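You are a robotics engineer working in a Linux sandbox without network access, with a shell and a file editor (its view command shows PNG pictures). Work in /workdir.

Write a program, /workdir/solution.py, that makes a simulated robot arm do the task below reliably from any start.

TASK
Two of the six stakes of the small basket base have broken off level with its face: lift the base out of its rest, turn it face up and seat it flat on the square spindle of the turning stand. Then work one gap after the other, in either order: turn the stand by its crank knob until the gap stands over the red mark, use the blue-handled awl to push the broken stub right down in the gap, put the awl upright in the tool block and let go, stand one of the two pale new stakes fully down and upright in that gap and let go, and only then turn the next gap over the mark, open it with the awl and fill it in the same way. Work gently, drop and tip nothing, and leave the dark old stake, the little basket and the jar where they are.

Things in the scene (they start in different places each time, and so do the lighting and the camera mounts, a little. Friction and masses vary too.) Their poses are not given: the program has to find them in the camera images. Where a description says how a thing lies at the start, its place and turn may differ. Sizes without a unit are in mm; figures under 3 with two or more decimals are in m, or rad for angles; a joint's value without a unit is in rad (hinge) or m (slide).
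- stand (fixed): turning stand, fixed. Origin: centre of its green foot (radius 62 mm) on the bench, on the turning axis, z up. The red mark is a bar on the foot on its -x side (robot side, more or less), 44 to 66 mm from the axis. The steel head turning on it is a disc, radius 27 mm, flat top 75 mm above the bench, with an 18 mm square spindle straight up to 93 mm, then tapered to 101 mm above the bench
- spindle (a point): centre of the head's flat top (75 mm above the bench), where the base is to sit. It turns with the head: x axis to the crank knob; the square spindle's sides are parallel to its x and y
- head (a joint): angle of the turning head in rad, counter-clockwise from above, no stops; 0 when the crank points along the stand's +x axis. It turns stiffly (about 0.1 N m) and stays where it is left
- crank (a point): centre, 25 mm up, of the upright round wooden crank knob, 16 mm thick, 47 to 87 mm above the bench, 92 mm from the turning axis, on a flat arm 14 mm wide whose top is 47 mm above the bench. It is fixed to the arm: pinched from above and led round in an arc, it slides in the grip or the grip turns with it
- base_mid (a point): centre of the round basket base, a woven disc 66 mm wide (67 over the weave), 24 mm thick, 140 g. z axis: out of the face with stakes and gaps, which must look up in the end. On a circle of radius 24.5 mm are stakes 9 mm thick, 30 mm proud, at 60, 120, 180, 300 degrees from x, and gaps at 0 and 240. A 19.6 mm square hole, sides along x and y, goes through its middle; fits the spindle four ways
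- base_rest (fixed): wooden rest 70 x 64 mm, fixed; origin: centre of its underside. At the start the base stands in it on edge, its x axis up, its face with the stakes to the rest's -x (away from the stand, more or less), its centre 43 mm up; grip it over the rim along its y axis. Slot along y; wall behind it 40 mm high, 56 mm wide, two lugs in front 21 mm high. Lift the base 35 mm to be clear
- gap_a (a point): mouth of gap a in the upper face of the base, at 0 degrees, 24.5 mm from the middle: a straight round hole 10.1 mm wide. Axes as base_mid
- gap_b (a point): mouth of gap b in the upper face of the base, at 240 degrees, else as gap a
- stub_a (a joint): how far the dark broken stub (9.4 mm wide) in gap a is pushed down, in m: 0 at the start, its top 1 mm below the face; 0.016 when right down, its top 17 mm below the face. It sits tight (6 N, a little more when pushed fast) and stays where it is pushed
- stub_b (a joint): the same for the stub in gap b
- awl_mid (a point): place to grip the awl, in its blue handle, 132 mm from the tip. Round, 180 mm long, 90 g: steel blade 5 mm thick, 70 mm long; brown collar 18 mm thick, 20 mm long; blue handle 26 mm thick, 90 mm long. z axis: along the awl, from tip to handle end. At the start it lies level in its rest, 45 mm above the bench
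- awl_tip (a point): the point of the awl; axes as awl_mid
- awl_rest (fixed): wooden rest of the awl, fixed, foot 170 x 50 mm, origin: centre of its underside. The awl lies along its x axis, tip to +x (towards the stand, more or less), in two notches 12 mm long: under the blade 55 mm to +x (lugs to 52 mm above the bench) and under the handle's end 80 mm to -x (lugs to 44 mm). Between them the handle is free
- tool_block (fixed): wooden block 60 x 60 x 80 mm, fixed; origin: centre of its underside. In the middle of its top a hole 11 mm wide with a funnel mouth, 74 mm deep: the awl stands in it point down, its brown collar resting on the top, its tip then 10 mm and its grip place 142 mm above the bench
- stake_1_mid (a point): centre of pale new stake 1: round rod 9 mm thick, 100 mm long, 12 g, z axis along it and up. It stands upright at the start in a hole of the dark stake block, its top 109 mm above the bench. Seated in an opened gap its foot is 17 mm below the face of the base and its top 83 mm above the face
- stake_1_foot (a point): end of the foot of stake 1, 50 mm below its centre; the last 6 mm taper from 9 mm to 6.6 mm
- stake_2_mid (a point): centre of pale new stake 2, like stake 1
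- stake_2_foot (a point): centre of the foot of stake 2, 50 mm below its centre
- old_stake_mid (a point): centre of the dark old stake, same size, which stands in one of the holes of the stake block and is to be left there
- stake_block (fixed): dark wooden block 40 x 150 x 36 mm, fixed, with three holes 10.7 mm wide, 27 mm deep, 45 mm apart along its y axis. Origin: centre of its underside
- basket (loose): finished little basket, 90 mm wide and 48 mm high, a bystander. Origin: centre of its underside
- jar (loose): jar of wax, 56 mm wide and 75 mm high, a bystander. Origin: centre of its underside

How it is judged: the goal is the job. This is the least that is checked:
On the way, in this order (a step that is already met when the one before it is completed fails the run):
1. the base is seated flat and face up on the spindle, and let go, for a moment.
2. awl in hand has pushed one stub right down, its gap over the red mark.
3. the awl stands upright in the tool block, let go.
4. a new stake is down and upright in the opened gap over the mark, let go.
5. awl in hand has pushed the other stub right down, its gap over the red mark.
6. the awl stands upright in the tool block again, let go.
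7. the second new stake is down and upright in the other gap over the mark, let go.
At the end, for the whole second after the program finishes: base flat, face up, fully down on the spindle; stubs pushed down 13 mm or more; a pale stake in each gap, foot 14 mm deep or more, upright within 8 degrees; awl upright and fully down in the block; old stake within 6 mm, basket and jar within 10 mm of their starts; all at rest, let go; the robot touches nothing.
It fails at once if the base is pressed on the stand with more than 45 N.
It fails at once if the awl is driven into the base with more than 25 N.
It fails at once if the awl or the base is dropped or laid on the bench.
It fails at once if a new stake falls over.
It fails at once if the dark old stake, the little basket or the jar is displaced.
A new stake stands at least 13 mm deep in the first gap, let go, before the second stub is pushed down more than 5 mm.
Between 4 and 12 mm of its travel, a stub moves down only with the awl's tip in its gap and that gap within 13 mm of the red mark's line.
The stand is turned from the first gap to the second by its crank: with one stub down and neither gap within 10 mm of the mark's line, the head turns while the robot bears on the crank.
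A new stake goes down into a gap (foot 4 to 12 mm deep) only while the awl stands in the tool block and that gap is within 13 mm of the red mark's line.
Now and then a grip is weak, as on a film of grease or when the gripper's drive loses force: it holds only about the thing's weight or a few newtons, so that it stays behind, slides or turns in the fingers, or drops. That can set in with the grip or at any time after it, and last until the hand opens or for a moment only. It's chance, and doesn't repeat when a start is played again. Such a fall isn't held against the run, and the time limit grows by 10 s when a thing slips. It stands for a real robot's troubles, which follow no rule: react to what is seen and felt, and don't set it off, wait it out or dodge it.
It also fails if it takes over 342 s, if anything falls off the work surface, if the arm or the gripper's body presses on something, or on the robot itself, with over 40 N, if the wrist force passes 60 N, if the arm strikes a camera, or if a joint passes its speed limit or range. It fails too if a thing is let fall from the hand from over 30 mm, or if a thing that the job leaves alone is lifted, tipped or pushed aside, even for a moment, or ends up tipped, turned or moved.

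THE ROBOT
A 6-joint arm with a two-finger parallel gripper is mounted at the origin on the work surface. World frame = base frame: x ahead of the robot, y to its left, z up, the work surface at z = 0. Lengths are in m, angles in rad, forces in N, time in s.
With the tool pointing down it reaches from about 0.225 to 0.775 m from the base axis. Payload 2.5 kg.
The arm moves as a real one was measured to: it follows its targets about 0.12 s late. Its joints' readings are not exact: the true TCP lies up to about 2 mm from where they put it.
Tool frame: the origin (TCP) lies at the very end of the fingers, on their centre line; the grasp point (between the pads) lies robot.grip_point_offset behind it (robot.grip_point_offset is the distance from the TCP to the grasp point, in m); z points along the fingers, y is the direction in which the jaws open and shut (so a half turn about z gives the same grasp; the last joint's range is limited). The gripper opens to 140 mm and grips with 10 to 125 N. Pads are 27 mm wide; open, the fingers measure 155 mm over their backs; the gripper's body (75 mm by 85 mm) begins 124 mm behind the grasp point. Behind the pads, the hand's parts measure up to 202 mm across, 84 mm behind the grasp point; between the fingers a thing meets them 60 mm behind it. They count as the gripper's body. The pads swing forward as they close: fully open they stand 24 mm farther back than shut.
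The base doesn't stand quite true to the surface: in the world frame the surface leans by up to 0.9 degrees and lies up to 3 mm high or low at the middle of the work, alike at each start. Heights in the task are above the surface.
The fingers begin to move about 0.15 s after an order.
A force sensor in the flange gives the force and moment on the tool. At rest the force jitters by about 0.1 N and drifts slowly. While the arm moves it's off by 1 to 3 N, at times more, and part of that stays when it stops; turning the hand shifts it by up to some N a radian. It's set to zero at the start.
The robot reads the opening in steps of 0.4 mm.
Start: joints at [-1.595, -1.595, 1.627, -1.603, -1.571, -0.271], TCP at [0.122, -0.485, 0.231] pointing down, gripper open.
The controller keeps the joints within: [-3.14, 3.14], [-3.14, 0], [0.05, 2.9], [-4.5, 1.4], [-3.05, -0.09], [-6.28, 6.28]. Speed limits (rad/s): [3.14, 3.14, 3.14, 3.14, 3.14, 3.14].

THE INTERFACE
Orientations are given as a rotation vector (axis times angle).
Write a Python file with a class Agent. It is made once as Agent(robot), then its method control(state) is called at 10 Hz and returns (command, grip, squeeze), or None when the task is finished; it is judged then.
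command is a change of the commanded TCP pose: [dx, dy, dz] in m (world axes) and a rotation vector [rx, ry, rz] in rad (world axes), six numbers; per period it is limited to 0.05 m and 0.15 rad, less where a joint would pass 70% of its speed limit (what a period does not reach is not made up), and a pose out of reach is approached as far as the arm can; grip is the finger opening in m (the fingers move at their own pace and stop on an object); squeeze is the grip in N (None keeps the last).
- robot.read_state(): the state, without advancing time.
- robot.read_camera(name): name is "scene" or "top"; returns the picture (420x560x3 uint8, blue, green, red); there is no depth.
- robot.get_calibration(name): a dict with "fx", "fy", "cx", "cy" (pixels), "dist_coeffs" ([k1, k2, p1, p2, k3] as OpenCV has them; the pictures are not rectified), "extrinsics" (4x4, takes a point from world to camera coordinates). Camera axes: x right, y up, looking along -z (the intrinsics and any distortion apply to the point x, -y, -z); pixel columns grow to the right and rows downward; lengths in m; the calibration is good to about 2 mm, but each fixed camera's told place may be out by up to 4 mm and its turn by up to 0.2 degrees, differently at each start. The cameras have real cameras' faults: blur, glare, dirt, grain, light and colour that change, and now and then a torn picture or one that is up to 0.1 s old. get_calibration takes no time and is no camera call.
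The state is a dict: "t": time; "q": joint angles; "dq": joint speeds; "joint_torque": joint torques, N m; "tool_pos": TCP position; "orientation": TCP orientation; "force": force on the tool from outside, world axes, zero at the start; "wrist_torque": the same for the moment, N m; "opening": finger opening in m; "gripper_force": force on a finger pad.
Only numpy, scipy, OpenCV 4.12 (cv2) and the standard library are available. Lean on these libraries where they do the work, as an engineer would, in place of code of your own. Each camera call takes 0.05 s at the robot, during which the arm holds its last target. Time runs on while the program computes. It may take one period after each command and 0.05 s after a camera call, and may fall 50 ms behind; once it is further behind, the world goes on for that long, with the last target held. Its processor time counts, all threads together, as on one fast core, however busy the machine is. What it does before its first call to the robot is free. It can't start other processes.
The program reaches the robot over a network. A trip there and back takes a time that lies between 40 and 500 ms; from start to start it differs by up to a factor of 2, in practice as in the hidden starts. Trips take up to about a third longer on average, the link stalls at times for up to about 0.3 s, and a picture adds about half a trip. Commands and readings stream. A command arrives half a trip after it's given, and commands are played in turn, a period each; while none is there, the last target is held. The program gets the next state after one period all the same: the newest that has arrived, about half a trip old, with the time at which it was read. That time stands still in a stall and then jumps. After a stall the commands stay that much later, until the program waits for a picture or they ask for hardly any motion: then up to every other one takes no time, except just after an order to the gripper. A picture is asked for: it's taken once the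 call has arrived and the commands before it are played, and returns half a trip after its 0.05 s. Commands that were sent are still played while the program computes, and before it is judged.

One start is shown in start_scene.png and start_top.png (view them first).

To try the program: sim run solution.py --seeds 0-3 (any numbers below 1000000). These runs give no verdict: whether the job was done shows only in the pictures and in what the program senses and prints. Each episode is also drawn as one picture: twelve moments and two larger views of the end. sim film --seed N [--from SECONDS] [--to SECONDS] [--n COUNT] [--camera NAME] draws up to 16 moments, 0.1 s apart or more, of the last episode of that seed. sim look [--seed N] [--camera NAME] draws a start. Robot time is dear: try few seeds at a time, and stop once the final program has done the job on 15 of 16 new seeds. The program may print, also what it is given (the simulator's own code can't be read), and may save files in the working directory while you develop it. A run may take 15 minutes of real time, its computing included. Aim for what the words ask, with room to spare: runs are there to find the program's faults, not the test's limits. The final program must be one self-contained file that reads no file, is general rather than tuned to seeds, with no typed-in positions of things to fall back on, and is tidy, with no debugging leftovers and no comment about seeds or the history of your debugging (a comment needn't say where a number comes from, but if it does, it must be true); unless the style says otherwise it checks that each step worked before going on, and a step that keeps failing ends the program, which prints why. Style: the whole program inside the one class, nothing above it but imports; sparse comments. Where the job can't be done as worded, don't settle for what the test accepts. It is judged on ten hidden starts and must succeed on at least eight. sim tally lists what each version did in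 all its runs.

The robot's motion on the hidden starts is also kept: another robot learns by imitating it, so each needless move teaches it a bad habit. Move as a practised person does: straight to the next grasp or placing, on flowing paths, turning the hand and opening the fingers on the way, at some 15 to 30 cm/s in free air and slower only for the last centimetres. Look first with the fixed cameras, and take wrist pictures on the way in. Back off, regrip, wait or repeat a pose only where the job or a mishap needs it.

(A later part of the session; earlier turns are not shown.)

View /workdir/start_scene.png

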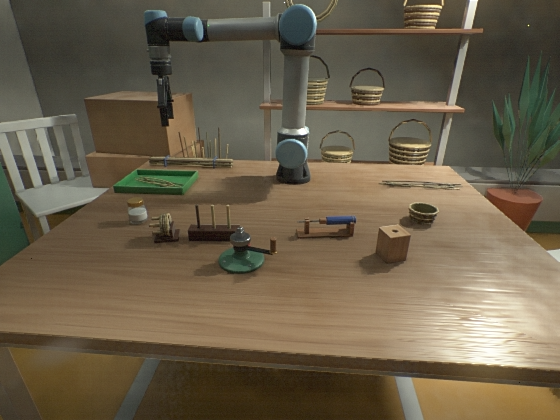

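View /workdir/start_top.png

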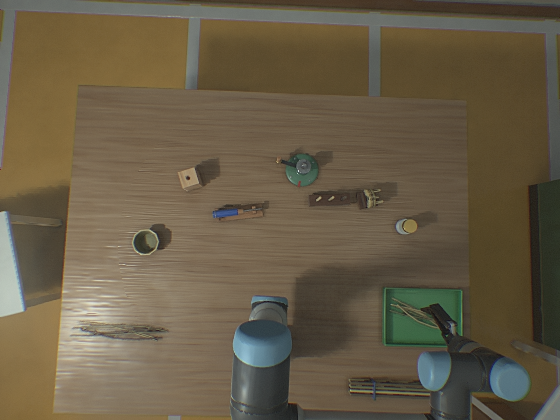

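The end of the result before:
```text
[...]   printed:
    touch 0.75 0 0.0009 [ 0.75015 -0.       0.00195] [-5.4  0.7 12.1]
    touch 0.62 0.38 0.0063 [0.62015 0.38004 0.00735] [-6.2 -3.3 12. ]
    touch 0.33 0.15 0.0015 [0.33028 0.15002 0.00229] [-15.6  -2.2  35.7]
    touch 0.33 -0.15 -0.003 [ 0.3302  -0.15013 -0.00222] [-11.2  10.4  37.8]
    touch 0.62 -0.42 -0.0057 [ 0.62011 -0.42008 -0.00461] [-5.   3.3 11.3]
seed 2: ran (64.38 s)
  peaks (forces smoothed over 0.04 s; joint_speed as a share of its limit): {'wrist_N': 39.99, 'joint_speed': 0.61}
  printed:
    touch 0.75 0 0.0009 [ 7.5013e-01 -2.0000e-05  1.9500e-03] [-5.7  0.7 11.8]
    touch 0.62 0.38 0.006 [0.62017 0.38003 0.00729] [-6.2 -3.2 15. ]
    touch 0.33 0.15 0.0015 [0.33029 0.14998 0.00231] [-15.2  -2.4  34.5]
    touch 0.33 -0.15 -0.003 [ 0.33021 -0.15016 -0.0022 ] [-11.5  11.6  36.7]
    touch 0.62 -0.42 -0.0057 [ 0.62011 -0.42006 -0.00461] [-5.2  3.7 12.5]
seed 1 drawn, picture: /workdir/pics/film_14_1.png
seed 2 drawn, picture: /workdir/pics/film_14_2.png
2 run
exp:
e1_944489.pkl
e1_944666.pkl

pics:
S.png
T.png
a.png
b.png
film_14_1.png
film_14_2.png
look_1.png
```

```bash
cd /workdir; cat > dev/a1.py <<'E'
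import pickle,glob,cv2,numpy as np
np.set_printoptions(precision=2,suppress=True,linewidth=200)
d=pickle.load(open(sorted(glob.glob('exp/e1*'))[0],'rb'))
L=d['log']
for i,(st,p,r,tag) in enumerate(L):
    if tag in('touch','up') and any(abs(l[0]['force'][2]-L[i-12][0]['force'][2])>3 and l[3]=='touch' for l in L[max(i-9,0):i+3]) and (abs(p[0]-.75)<.01 or abs(p[1]-.15)<.01): print(i,round(st['t'],2),p[2].round(5)*1e3,st['tool_pos']*1e3,st['force'],st['wrist_torque'])
for st,p,r,tag in L[0:45]: print(round(st['t'],2),p*1e3,st['tool_pos']*1e3,st['force'],round(st['opening'],4))
def proj(c,P):
    q=c['extrinsics'][:3]@np.r_[P,1]; return c['cx']+c['fx']*q[0]/-q[2],c['cy']+c['fy']*q[1]/q[2]
rows=[[],[]]
for a,b,st in d['pics'][1:]:
    print(st['tool_pos'],st['force'],st['opening'])
    for k,(im,n) in enumerate(((a,'scene'),(b,'top'))):
        u,v=proj(d['cal'][n],st['tool_pos']); 
        c=cv2.getRectSubPix(im,(100,100),(round(u),round(v)-(25 if k==0 else 0)))
        rows[k].append(cv2.resize(c,None,fx=6,fy=6,interpolation=cv2.INTER_CUBIC))
cv2.imwrite('pics/a.png',np.vstack([np.hstack(rows[0][:3]),np.hstack(rows[0][3:]),np.hstack([rows[1][0],rows[1][3],rows[1][4]])]))
E
python3 dev/a1.py
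```

View /workdir/pics/a.png

View /workdir/pics/film_14_1.png

```text
213 24.4 1.5 [749.98  -0.03   2.56] [-2.    0.8   0.64] [ 0.   -0.03  0.01]
214 24.52 1.2 [749.98  -0.01   2.25] [-2.07  1.05  0.71] [ 0.   -0.03  0.01]
215 24.61 0.9 [750.02  -0.01   2.12] [-3.21  1.03  3.74] [0.07 0.41 0.03]
216 24.71 0.9 [750.06  -0.     2.06] [-4.85  0.96  6.6 ] [0.13 0.87 0.04]
217 24.81 0.9 [750.1   -0.02   2.03] [-6.02  1.22  9.16] [0.2  1.35 0.05]
218 24.91 0.9 [750.13  -0.02   1.97] [-7.34  1.4  11.82] [0.25 1.81 0.06]
219 25.01 0.9 [750.14   0.     1.94] [-7.55  1.22 12.57] [0.26 1.92 0.06]
220 25.06 0.9 [750.14  -0.03   1.97] [-7.59  1.14 12.28] [0.26 1.95 0.06]
221 25.2 0.9 [750.15  -0.02   1.95] [-7.78  1.22 12.17] [0.26 1.95 0.06]
222 25.31 1.2 [750.13  -0.02   1.95] [-7.5   1.19 11.99] [0.25 1.95 0.06]
223 25.41 1.5 [750.14  -0.04   1.96] [-7.8   1.26 12.17] [0.26 1.95 0.05]
224 25.51 1.8 [750.14  -0.03   1.97] [-7.7   1.23 12.08] [0.25 1.91 0.06]
225 25.59 2.1 [750.13  -0.02   2.02] [-6.85  1.04 10.13] [0.22 1.61 0.05]
226 25.71 2.4 [750.09   0.01   2.08] [-5.21  0.93  7.09] [0.14 1.09 0.04]
227 25.82 2.7 [750.04  -0.01   2.12] [-3.59  0.9   3.91] [0.08 0.59 0.03]
228 25.91 3.0 [750.01  -0.     2.16] [-2.5   0.77  1.81] [0.03 0.21 0.01]
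229 26.02 3.3 [749.99   0.02   2.32] [-1.71  0.68  0.94] [ 0.01 -0.03  0.01]
369 40.01 1.8 [330.   150.     2.89] [-2.47  1.05 -0.05] [ 0.01 -0.02  0.02]
370 40.11 1.5 [330.   149.97   2.59] [-2.92  1.01  2.  ] [-0.01  0.17  0.02]
371 40.21 1.5 [330.11 149.99   2.48] [-7.03 -0.17 12.06] [-0.16  1.62  0.05]
372 40.31 1.5 [330.17 150.01   2.38] [-11.21  -0.72  22.51] [-0.33  3.16  0.07]
373 40.38 1.5 [330.23 149.98   2.33] [-14.83  -1.15  30.43] [-0.47  4.37  0.09]
374 40.51 1.5 [330.25 150.     2.29] [-17.06  -1.72  34.89] [-0.57  5.14  0.09]
375 40.6 1.5 [330.27 150.     2.3 ] [-17.28  -1.52  35.08] [-0.58  5.2   0.09]
376 40.69 1.5 [330.3  149.99   2.32] [-17.27  -1.68  35.23] [-0.59  5.21  0.1 ]
377 40.81 1.8 [330.29 149.98   2.31] [-17.29  -1.63  35.11] [-0.58  5.22  0.09]
378 40.91 2.1 [330.26 150.     2.3 ] [-17.22  -1.62  35.19] [-0.58  5.22  0.09]
379 40.99 2.4 [330.27 149.99   2.31] [-17.13  -1.61  35.16] [-0.58  5.2   0.09]
380 41.11 2.7 [330.19 149.99   2.34] [-13.63  -1.2   26.31] [-0.44  3.94  0.08]
381 41.22 3.0 [330.14 149.99   2.44] [-9.38 -0.48 15.95] [-0.28  2.47  0.06]
382 41.3 3.3 [330.07 150.     2.51] [-6.1   0.1   8.42] [-0.16  1.37  0.05]
383 41.41 3.6 [330.   150.     2.64] [-2.89  0.71  0.42] [-0.02  0.19  0.02]
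384 41.5 3.9 [329.99 150.     2.84] [-2.1   0.96 -0.29] [ 0.   -0.01  0.01]
385 41.61 9.25 [329.99 150.     3.15] [-2.12  1.14 -0.52] [ 0.01 -0.01  0.02]
0.0 [ 122.17 -484.85  231.19] [ 122.17 -484.85  231.19] [0. 0. 0.] 0.1399
0.03 [ 122.17 -484.85  231.19] [ 122.16 -484.86  231.19] [-0.24 -0.13 -0.01] 0.1399
0.03 [ 122.17 -484.85  231.19] [ 122.16 -484.86  231.19] [-0.24 -0.13 -0.01] 0.1399
0.25 [ 122.17 -484.85  231.19] [ 122.17 -484.85  231.2 ] [-0.03 -0.17 -0.02] 0.1399
0.35 [ 122.59 -484.61  231.15] [ 122.16 -484.85  231.19] [ 0.08 -0.17  0.  ] 0.1399
0.94 [ 123.83 -483.91  231.03] [ 122.16 -484.84  231.18] [-0.02  0.09  0.01] 0.1399
1.04 [ 125.85 -482.77  230.84] [ 122.21 -484.83  231.2 ] [-0.06 -0.15  0.23] 0.1399
1.14 [ 128.62 -481.21  230.57] [ 122.62 -484.59  231.15] [-0.3  -0.78  0.32] 0.132
1.24 [ 132.1  -479.25  230.24] [ 123.72 -483.98  231.04] [-0.    0.31  0.31] 0.1074
1.34 [ 136.25 -476.91  229.85] [ 125.57 -482.91  230.85] [-0.13 -0.49 -0.53] 0.0903
1.43 [ 141.05 -474.2   229.39] [ 127.93 -481.61  230.64] [ 0.43 -0.81 -0.76] 0.0899
1.54 [ 146.45 -471.16  228.88] [ 131.47 -479.63  230.31] [-0.26 -0.32 -0.35] 0.0899
1.65 [ 152.42 -467.79  228.31] [ 135.82 -477.15  229.88] [-0.38 -0.45  0.1 ] 0.0899
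1.73 [ 158.93 -464.12  227.69] [ 139.69 -474.95  229.48] [-0.49 -0.05 -0.52] 0.0899
1.84 [ 165.93 -460.18  227.02] [ 145.36 -471.76  228.95] [ 0.54 -0.13 -0.52] 0.0899
1.94 [ 173.39 -455.97  226.31] [ 151.2  -468.46  228.39] [-1.02  0.07  0.04] 0.0899
2.03 [ 181.28 -451.52  225.56] [ 157.03 -465.19  227.86] [-0.1   0.18 -0.08] 0.0899
2.15 [ 189.56 -446.85  224.78] [ 165.05 -460.66  227.06] [-0.5  -0.28  0.05] 0.0899
2.24 [ 198.2  -441.98  223.95] [ 171.27 -457.15  226.47] [-1.12  0.75  0.36] 0.0899
2.34 [ 207.16 -436.93  223.1 ] [ 178.47 -453.12  225.81] [-0.26  0.1   0.16] 0.0899
2.42 [ 216.4  -431.71  222.22] [ 185.07 -449.39  225.17] [-0.9   1.06  0.44] 0.0899
2.53 [ 225.9  -426.36  221.32] [ 194.18 -444.24  224.28] [-0.41  0.61  0.28] 0.0899
2.65 [ 235.6  -420.89  220.4 ] [ 204.45 -438.47  223.27] [-0.39  0.87 -0.07] 0.0899
2.74 [ 245.48 -415.32  219.46] [ 212.83 -433.74  222.5 ] [ 0.15  1.26 -0.48] 0.0899
2.84 [ 255.51 -409.66  218.5 ] [ 222.2  -428.44  221.61] [-0.52  0.36 -0.82] 0.0899
2.94 [ 265.64 -403.95  217.54] [ 231.83 -423.03  220.71] [-0.82  0.74  0.06] 0.0899
3.04 [ 275.84 -398.2   216.57] [ 241.64 -417.51  219.78] [-0.33  0.09  0.93] 0.0899
3.14 [ 286.08 -392.42  215.59] [ 251.61 -411.9   218.83] [-0.42  0.21  0.52] 0.0899
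3.24 [ 296.32 -386.65  214.62] [ 261.68 -406.25  217.89] [-0.36 -0.09  0.16] 0.0899
3.35 [ 306.53 -380.9   213.65] [ 272.7  -400.03  216.84] [0.1  0.07 1.09] 0.0899
3.44 [ 316.66 -375.19  212.69] [ 282.07 -394.76  215.96] [-1.45  1.16  1.06] 0.0899
3.53 [ 326.68 -369.53  211.73] [ 291.44 -389.47  215.07] [0.06 1.25 0.81] 0.0899
3.64 [ 336.57 -363.96  210.79] [ 302.51 -383.26  214.03] [-1.47  0.15  1.41] 0.0899
3.74 [ 346.27 -358.49  209.87] [ 312.65 -377.52  213.05] [-1.35  0.51  0.78] 0.0899
3.84 [ 355.76 -353.14  208.96] [ 322.71 -371.87  212.12] [-1.72  1.22  1.57] 0.0899
3.93 [ 365.01 -347.92  208.09] [ 331.81 -366.75  211.26] [-0.78  1.42  0.89] 0.0899
4.04 [ 373.96 -342.87  207.23] [ 342.42 -360.77  210.25] [0.12 0.4  0.31] 0.0899
4.15 [ 382.6  -338.    206.41] [ 352.77 -354.93  209.29] [-2.55  0.87  0.45] 0.0899
4.24 [ 390.89 -333.33  205.62] [ 361.31 -350.13  208.46] [-1.6   0.65  0.54] 0.0899
4.34 [ 398.78 -328.88  204.87] [ 370.37 -345.02  207.6 ] [-1.17  1.1   0.79] 0.0899
4.44 [ 406.24 -324.67  204.16] [ 379.14 -340.06  206.78] [-1.58  1.02  0.62] 0.0899
4.54 [ 413.24 -320.73  203.5 ] [ 387.55 -335.31  205.97] [-2.33  0.58  0.98] 0.0899
4.64 [ 419.75 -317.06  202.88] [ 395.6  -330.78  205.22] [-1.53  0.34  1.18] 0.0899
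4.75 [ 425.72 -313.69  202.31] [ 403.84 -326.1   204.4 ] [-1.77  0.81  0.35] 0.0899
4.84 [ 431.12 -310.65  201.8 ] [ 410.4  -322.42  203.79] [-1.66  1.64  0.52] 0.0899
[ 0.45 -0.3   0.2 ] [-2.5   0.47  1.03] 0.089893
[ 0.72 -0.05  0.3 ] [-2.57 -1.21  0.32] 0.029840000000000002
[ 0.72 -0.05  0.3 ] [-2.27  0.86 -0.1 ] 0.029840000000000002
[ 0.72 -0.05  0.3 ] [-2.33  0.74  0.91] 0.089893
[ 0.62 -0.    0.2 ] [-1.93  0.41  0.35] 0.02611
[ 0.62 -0.    0.16] [-2.05  1.16 -0.04] 0.0
```

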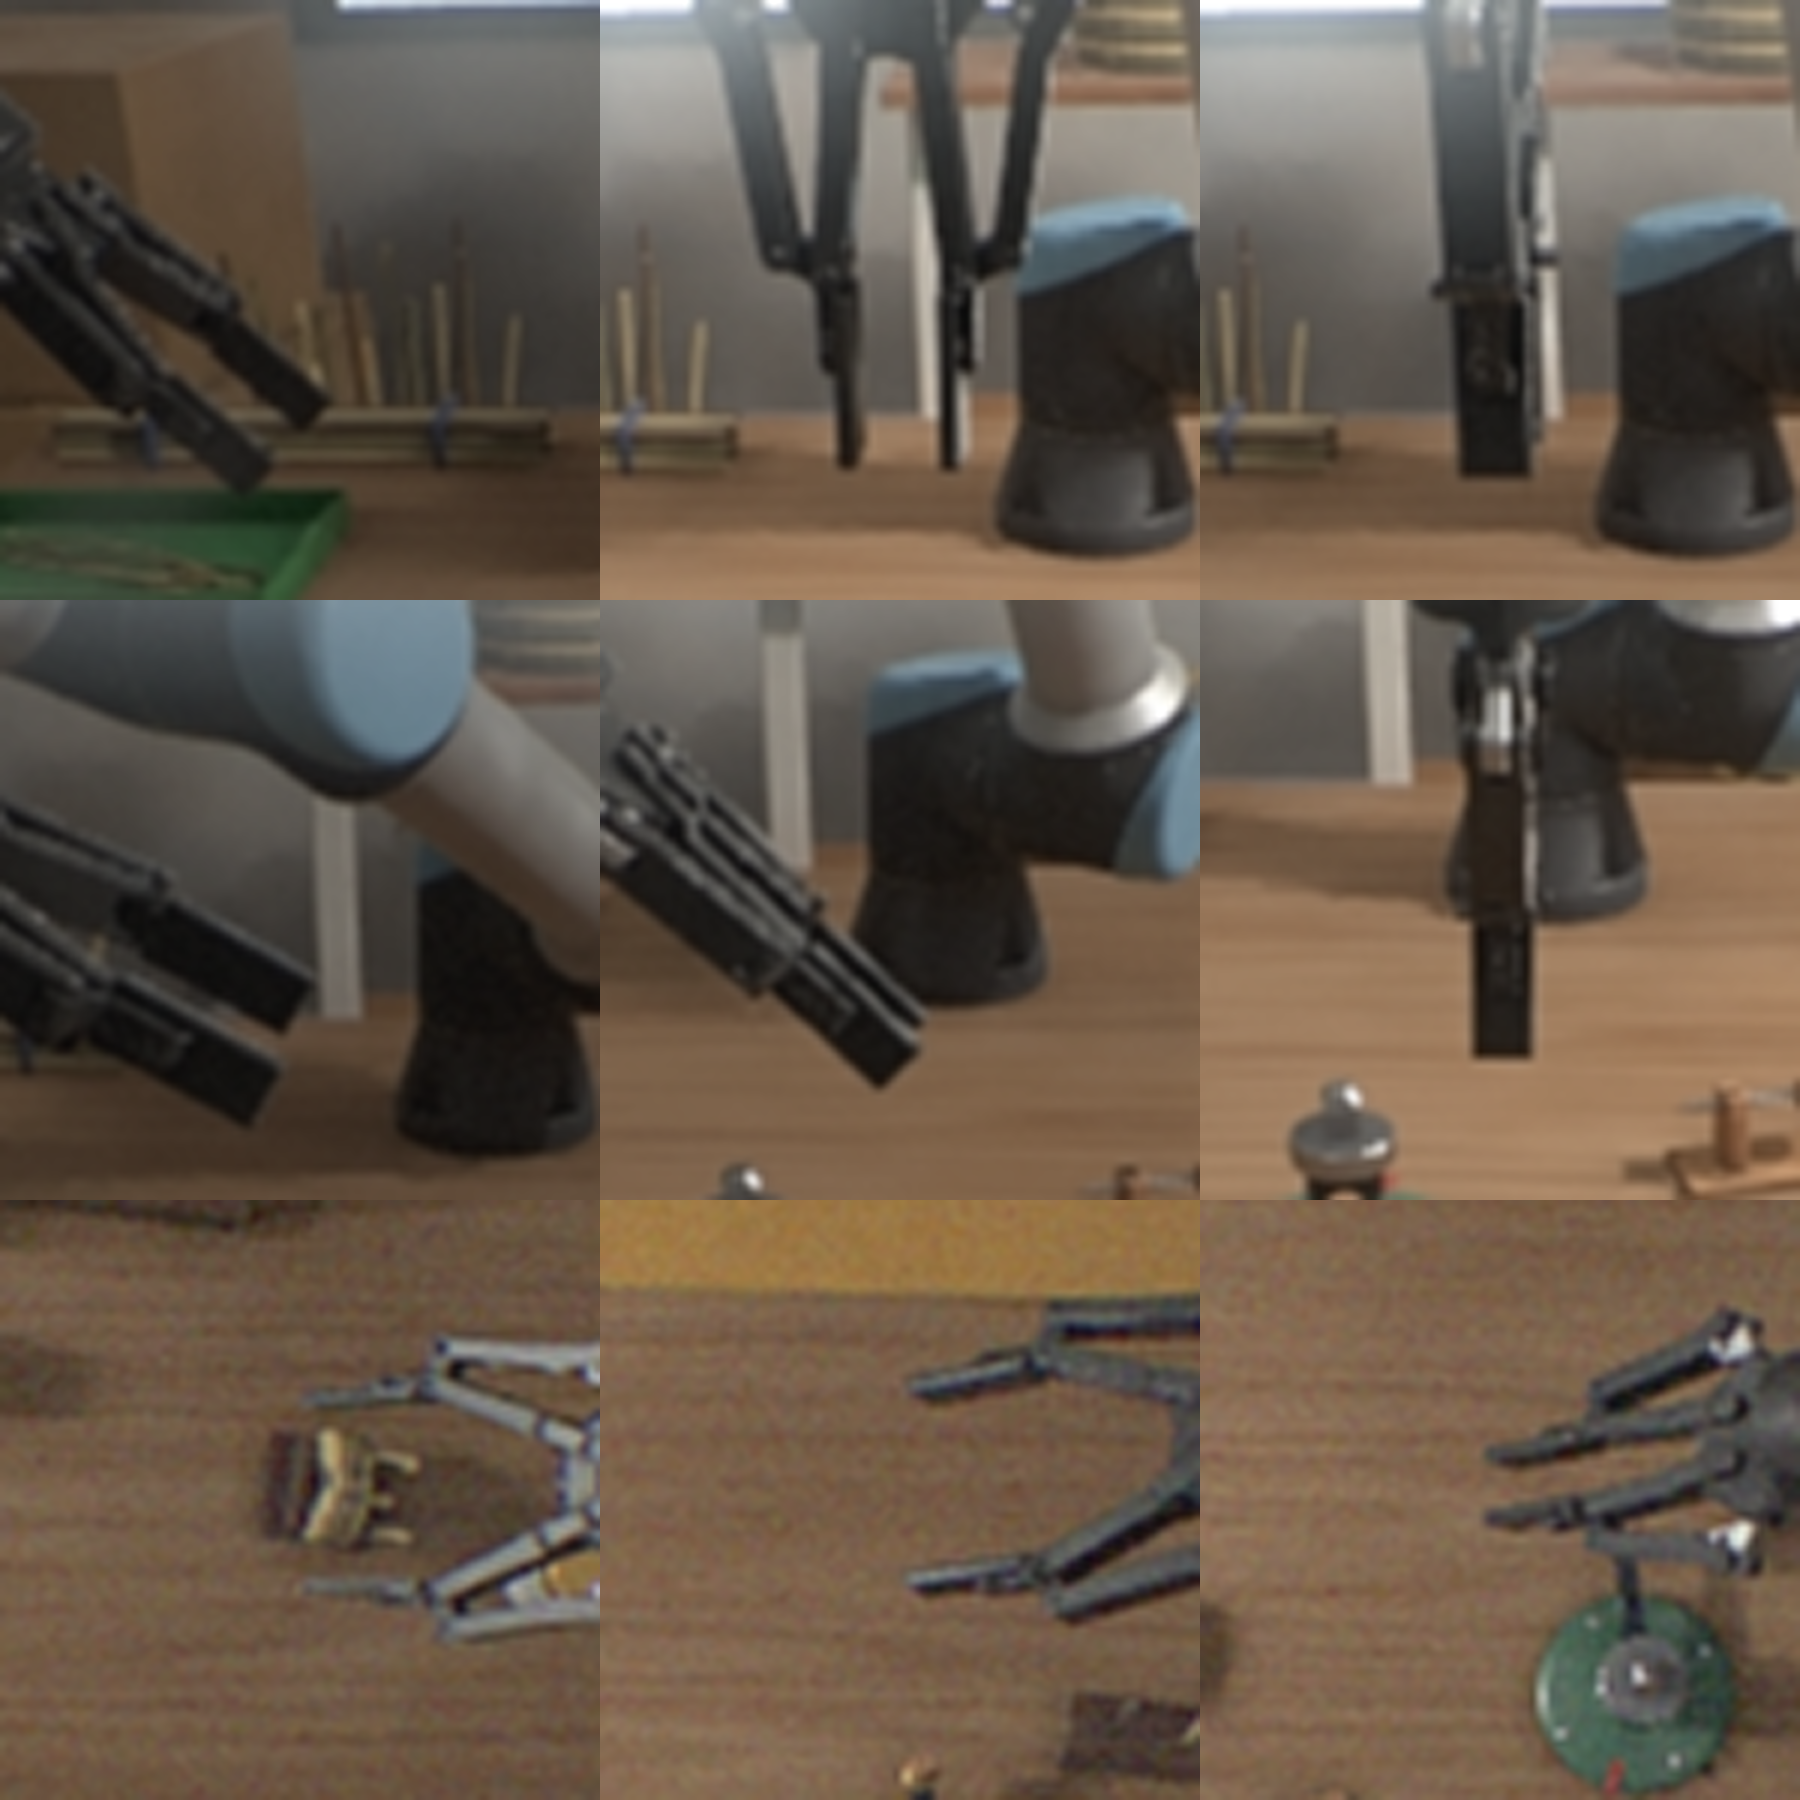

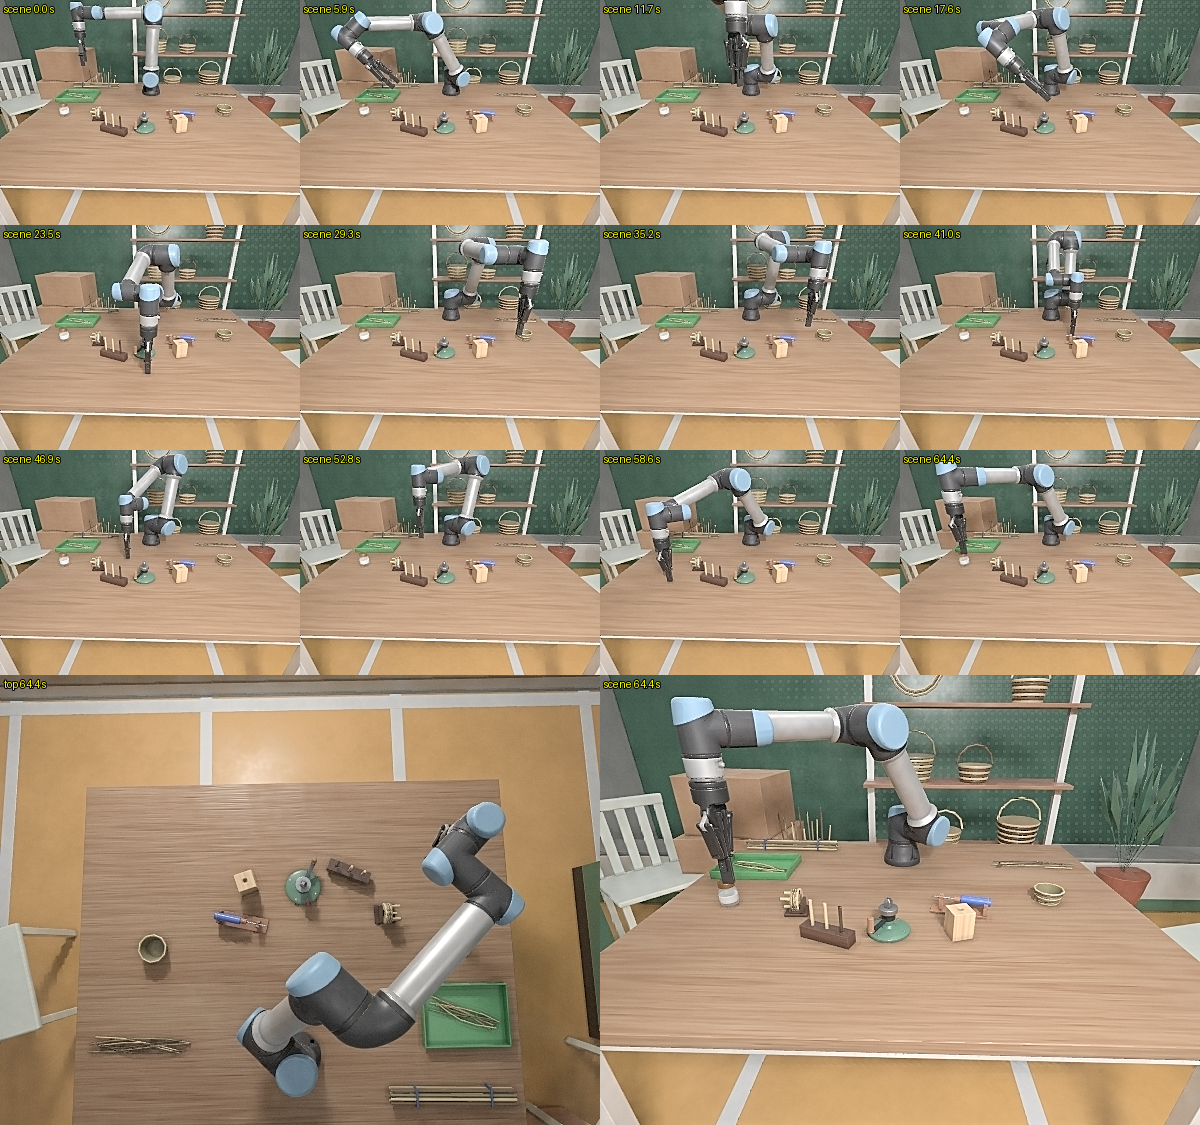

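```bash
cd /workdir; cat > dev/vis.py <<'E'
import numpy as np, cv2
from scipy.spatial.transform import Rotation as Rot
class V:
    SUB=6
    BENCH=(-1.2,0.0045,0.0150)
    def setup(self,cals):
        z0,sx,sy=self.BENCH
        self.bench=self.pose([0,0,z0],Rot.from_rotvec([sy,-sx,0]))
        self.cams={}
        for n,c in cals.items():
            E=np.array(c['extrinsics'],float); E[:3,3]*=1000
            self.cams[n]=dict(T=np.diag([1.,-1,-1,1])@E@self.bench,K=np.array([[c['fx'],0,c['cx']],[0,c['fy'],c['cy']],[0,0,1]]),dist=np.array(c['dist_coeffs'],float))
    @staticmethod
    def pose(p=(0,0,0),r=None):
        T=np.eye(4); T[:3,3]=p
        if r is not None: T[:3,:3]=r.as_matrix()
        return T
    def flat(self,x,y,yaw,z=0.): return self.pose((x,y,z),Rot.from_rotvec([0,0,yaw]))
    @staticmethod
    def apply(T,p): return np.asarray(p,float)@T[:3,:3].T+T[:3,3]
    def project(self,cam,P):
        q=self.apply(cam['T'],P); x,y=q[...,0]/q[...,2],q[...,1]/q[...,2]
        k1,k2,p1,p2,k3=cam['dist']; r=x*x+y*y; g=1+r*(k1+r*(k2+r*k3))
        d=np.stack([x*g+2*p1*x*y+p2*(r+2*x*x),y*g+p1*(r+2*y*y)+2*p2*x*y],-1)
        return d*cam['K'].diagonal()[:2]+cam['K'][:2,2]
    def unproject(self,cam,uv,z):
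        d=np.r_[cv2.undistortPoints(np.array([[uv]],float),cam['K'],cam['dist']).ravel(),1]
        W=np.linalg.inv(cam['T']); d=W[:3,:3]@d
        return W[:3,3]+d*(z-W[2,3])/d[2]
    @staticmethod
    def box(x,y,z,layer,paint=None):
        ring=[(x[0],y[0]),(x[1],y[0]),(x[1],y[1]),(x[0],y[1])]
        return np.array([(a,b,c) for c in z for a,b in ring],float),layer,paint
    @staticmethod
    def rod(r,z,layer,paint=None,at=(0,0),n=20):
        a=np.arange(n)*2*np.pi/n; r=np.broadcast_to(r,2)
        return np.vstack([np.c_[at[0]+k*np.cos(a),at[1]+k*np.sin(a),np.full(n,h)] for k,h in zip(r,z)]),layer,paint
    def put(self,T,parts,lift=0): return [(self.apply(T,v),l+lift,p) for v,l,p in parts]
    FACES=np.array([(3,2,1,0),(4,5,6,7),(0,1,5,4),(1,2,6,5),(2,3,7,6),(3,0,4,7)])
    def draw(self,cam,parts,win,sub):
        """label picture"""
        x0,y0,w,h=win
        out=np.zeros((h*sub,w*sub),np.uint8)
        P=np.vstack([p[0] for p in parts]); ends=np.cumsum([len(p[0]) for p in parts])
        uv=np.int32(np.round(((self.project(cam,P)-(x0,y0)+.5)*sub-.5)*16))
        depth=np.add.reduceat(np.linalg.norm(self.apply(cam['T'],P),axis=1),np.r_[0,ends[:-1]])/np.diff(np.r_[0,ends])
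        labels={}
        first=[1+6*labels.setdefault(i if p[2] is None else p[2],len(labels)) for i,p in enumerate(parts)]
        for i in np.lexsort((-depth,[p[1] for p in parts])):
            q=uv[ends[i]-len(parts[i][0]):ends[i]]; n=len(q)//2
            if n==4: faces=q[self.FACES]
            else:
                cv2.fillConvexPoly(out,cv2.convexHull(q),first[i]+2,8,4); faces=(q[:n][::-1].copy(),q[n:])
            for k,f in enumerate(faces):
                if cv2.contourArea(f,True)<0: cv2.fillConvexPoly(out,f,first[i]+k,8,4)
        return out
    def window(self,cam,parts,pad):
        uv=self.project(cam,np.vstack([p[0] for p in parts]))
        lo=np.clip(np.floor(uv.min(0))-pad,0,(550,410)).astype(int); hi=np.clip(np.ceil(uv.max(0))+pad,lo+8,(560,420)).astype(int)
        return (*lo,*(hi-lo))
    MIX=np.array([[.33,.34,.33],[-1,0,1],[-.8,1.6,-.8]],np.float32)
    def fit(self,views,model,x,steps,hide=(),prior=None,rounds=(2.,1.2,.7,.7,.7,.7),dbg=None):
        x=np.array(x,float); steps=np.array(steps,float); x0=x.copy(); S=self.SUB
        for blur in rounds:
            H=np.eye(len(x))*1e-6; g=np.zeros(len(x)); cost=base=0
            k=max(1,blur)
            parts=[model(x)]+[model(x+s*d) for d in np.diag(steps*k) for s in (1,-1)]
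            for cam,img in views:
                win=self.window(cam,parts[0],6+int(2*blur)); x1,y1,w,h=win
                I=img[y1:y1+h,x1:x1+w]@self.MIX.T
                lab=[self.draw(cam,p,win,S) for p in parts]
                cell=(np.arange(h*S)[:,None]//S*w+np.arange(w*S)//S)
                ids=np.flatnonzero(np.bincount(lab[0].ravel())>=4)
                lut=np.zeros(256,int); lut[ids]=np.arange(len(ids))
                C=np.bincount((cell*len(ids)+lut[lab[0]]).ravel(),minlength=w*h*len(ids)).reshape(h,w,-1).astype('f4')/S**2
                soft=lambda a,s=blur: cv2.GaussianBlur(a,(0,0),s)
                seen=np.ones((h,w),'f4')
                if len(hide): seen=np.float32(cv2.dilate(self.draw(cam,hide,win,1),np.ones((3,3),'u1'))==0)
                free=np.float32(soft(1-C[...,0],max(.8,.7*blur))<.06)*seen
                B=(soft(I*free[...,None],1.3)+.02*soft(I*free[...,None],4)+1e-5*I.mean((0,1)))/(soft(free,1.3)+.02*soft(free,4)+1e-5)[...,None]
                if blur>.75: I=soft(I,np.sqrt(blur**2-.49))
                C=soft(C); A=C[...,1:].reshape(w*h,-1)
                y=(I-C[...,:1]*B).reshape(-1,3)
                near=(seen*(soft(1-C[...,0],1.)>.01)).ravel()
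                wt=near
                for _ in range(2):
                    G=np.linalg.inv((A.T*wt)@A+1e-3*np.eye(A.shape[1]))
                    col=G@((A.T*wt)@y+1e-3*B.mean((0,1))); r=y-A@col
                    e=(r*r).sum(1); s2=4*np.median(e[near>0])+4
                    wt=near/(1+e/s2/2)
                pal=np.zeros((256,1,4),'f4'); pal[1:,0,:3]=B.mean((0,1)); pal[ids[1:],0,:3]=col; pal[0,0,3]=1
                sh=[cv2.resize(cv2.LUT(cv2.merge([l]*4),pal),(w,h),interpolation=cv2.INTER_AREA) for l in lab[1:]]
                J=[soft(a-b)/(2*k) for a,b in zip(sh[::2],sh[1::2])]
                J=np.array([(j[...,:3]+j[...,3:]*B).reshape(-1,3) for j in J])
                J-=A@(G@((A.T*wt)@J))
                Jw=(J*wt[:,None]).reshape(len(x),-1)/s2
                H+=Jw@J.reshape(len(x),-1).T; g+=Jw@r.ravel()
                cost+=(e*near).sum(); base+=(((I-B)**2).sum(2).ravel()*near).sum()
                if dbg is not None: dbg[id(cam)]=(win,img,((C[...,:1]*B).reshape(-1,3)+A@col).reshape(h,w,3)@np.linalg.inv(self.MIX).T,lab[0])
            if prior is not None:
                p=(steps/prior)**2; H+=np.diag(p); g+=p*(x0-x)/steps
            d=np.linalg.solve(H,g); x+=steps*d*min(1,4*k/np.abs(d).max())
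        return x,1-cost/base,H/np.outer(steps,steps)
    # models
    def m_stand(s,yaw,crank,D=dict()):
        d=dict(rim=6,cone=14,neck=17,hub=21,hubz=40,disc=62,armz=40,markz=10,markw=3); d.update(D)
        return [s.rod(62,(0,d['rim']),0,n=32),s.rod((62,d['neck']+6),(d['rim'],d['cone']),1,n=32),s.rod(d['neck'],(d['cone'],d['hubz']),2),
            *s.put(s.flat(0,0,yaw),[s.box((-66,-44),(-d['markw'],d['markw']),(d['markz']-3,d['markz']),1.5)]),
            s.rod(d['hub'],(d['hubz'],d['disc']),3),s.rod(27,(d['disc'],75),4),
            *s.put(s.flat(0,0,crank),[s.box((18,98),(-7,7),(d['armz'],47),3),s.rod(8,(47,87),4,at=(92,0)),s.box((-9,9),(-9,9),(75,93),5),s.rod((9,5),(93,101),6)])]
    def m_block(s,D=dict()):
        d=dict(hole=8); d.update(D)
        return [s.box((-30,30),(-30,30),(0,80),0),s.rod(d['hole'],(79.9,80),1)]
    def m_rack(s): return [s.box((-20,20),(-75,75),(0,36),0)]+[s.rod(4.5,(36,109),1,at=(0,y),n=10) for y in(-45,0,45)]
    def m_base(s,D={}):
        d=dict(r=33.5); d.update(D)
        return [s.rod(d['r'],(-12,12),0,n=24)]+[s.rod(4.5,(12,42),1,'stake',24.5*np.array([np.cos(a),np.sin(a)]),10) for a in np.radians([60,120,180,300])]
    def m_rest(s,D={}):
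        d=dict(foot=8,w0=13,w1=21,bx=0,fx=0); d.update(D)
        T=s.pose((d['bx'],0,43),Rot.from_rotvec([0,-np.pi/2,0]))
        return [s.box((-35+d['fx'],35+d['fx']),(-32,32),(0,d['foot']),0),s.box((d['w0'],d['w1']),(-28,28),(d['foot'],40),1)]+[(v,1,p) for v,_,p in s.put(T,s.m_base(D))]
    def m_awl(s):
        return [s.rod((1,2.5),(0,6),0,'blade',n=10),s.rod(2.5,(6,70),0,'blade',n=10),s.rod(9,(70,90),0),s.rod(13,(90,180),0)]
    def m_awlrest(s,D={}):
        d=dict(foot=6,tip=85,w1=10,w2=17); d.update(D)
        T=s.pose((d['tip'],0,45),Rot.from_rotvec([0,-np.pi/2,0]))
        return [s.box((-85,85),(-25,25),(0,d['foot']),0),s.box((49,61),(-d['w1'],d['w1']),(d['foot'],52),1),s.box((-86,-74),(-d['w2'],d['w2']),(d['foot'],40),1)]+s.put(T,s.m_awl(),2)
    def setback(s,w): return 100-np.sqrt(1e4-(w/2-4.7)**2)
    def m_fingers(s,w,D={}):
        d=dict(t=7.5); d.update(D)
        z=-s.setback(w); h=w/2
        return [p for k in(1,-1) for p in(s.box((-13.5,13.5),sorted((k*h,k*(h+d['t']))),(z-30,z),0),s.box((-13.5,13.5),sorted((k*h,k*(h+12))),(z-65,z-30),0))]
E
cat > dev/det.py <<'E'
import pickle,glob,cv2,numpy as np,sys
sys.path.insert(0,'dev')
from vis import *
fs=sorted(glob.glob('data/s*.pkl'))
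out=[]
for f in fs[:12]:
    d=pickle.load(open(f,'rb')); v=V(); v.setup(d['cal'])
    img=np.mean(d['img']['top'],0).astype('f4')
    X,Y=np.meshgrid(np.arange(800,250,-3.),np.arange(550,-550,-3.),indexing='ij')
    m=v.project(v.cams['top'],np.stack([X,Y,0*X+40],-1)).astype('f4')
    R=cv2.remap(img,m,None,cv2.INTER_LINEAR)
    bg=cv2.medianBlur(R.astype('u1'),61).astype('f4')
    L=np.log((R+4)/(bg+4))
    f=np.dstack([L.mean(2)*100+128,(L[...,0]-L[...,2])*150+128,(L[...,1]-L[...,2])*400+128])
    out.append(np.hstack([np.clip(R/bg*140,0,255)]+[cv2.cvtColor(np.clip(f[...,k],0,255),cv2.COLOR_GRAY2BGR) for k in range(3)]))
cv2.imwrite('pics/a.png',np.vstack(out).astype('u1'))
E
python3 dev/det.py
```

View /workdir/pics/a.png

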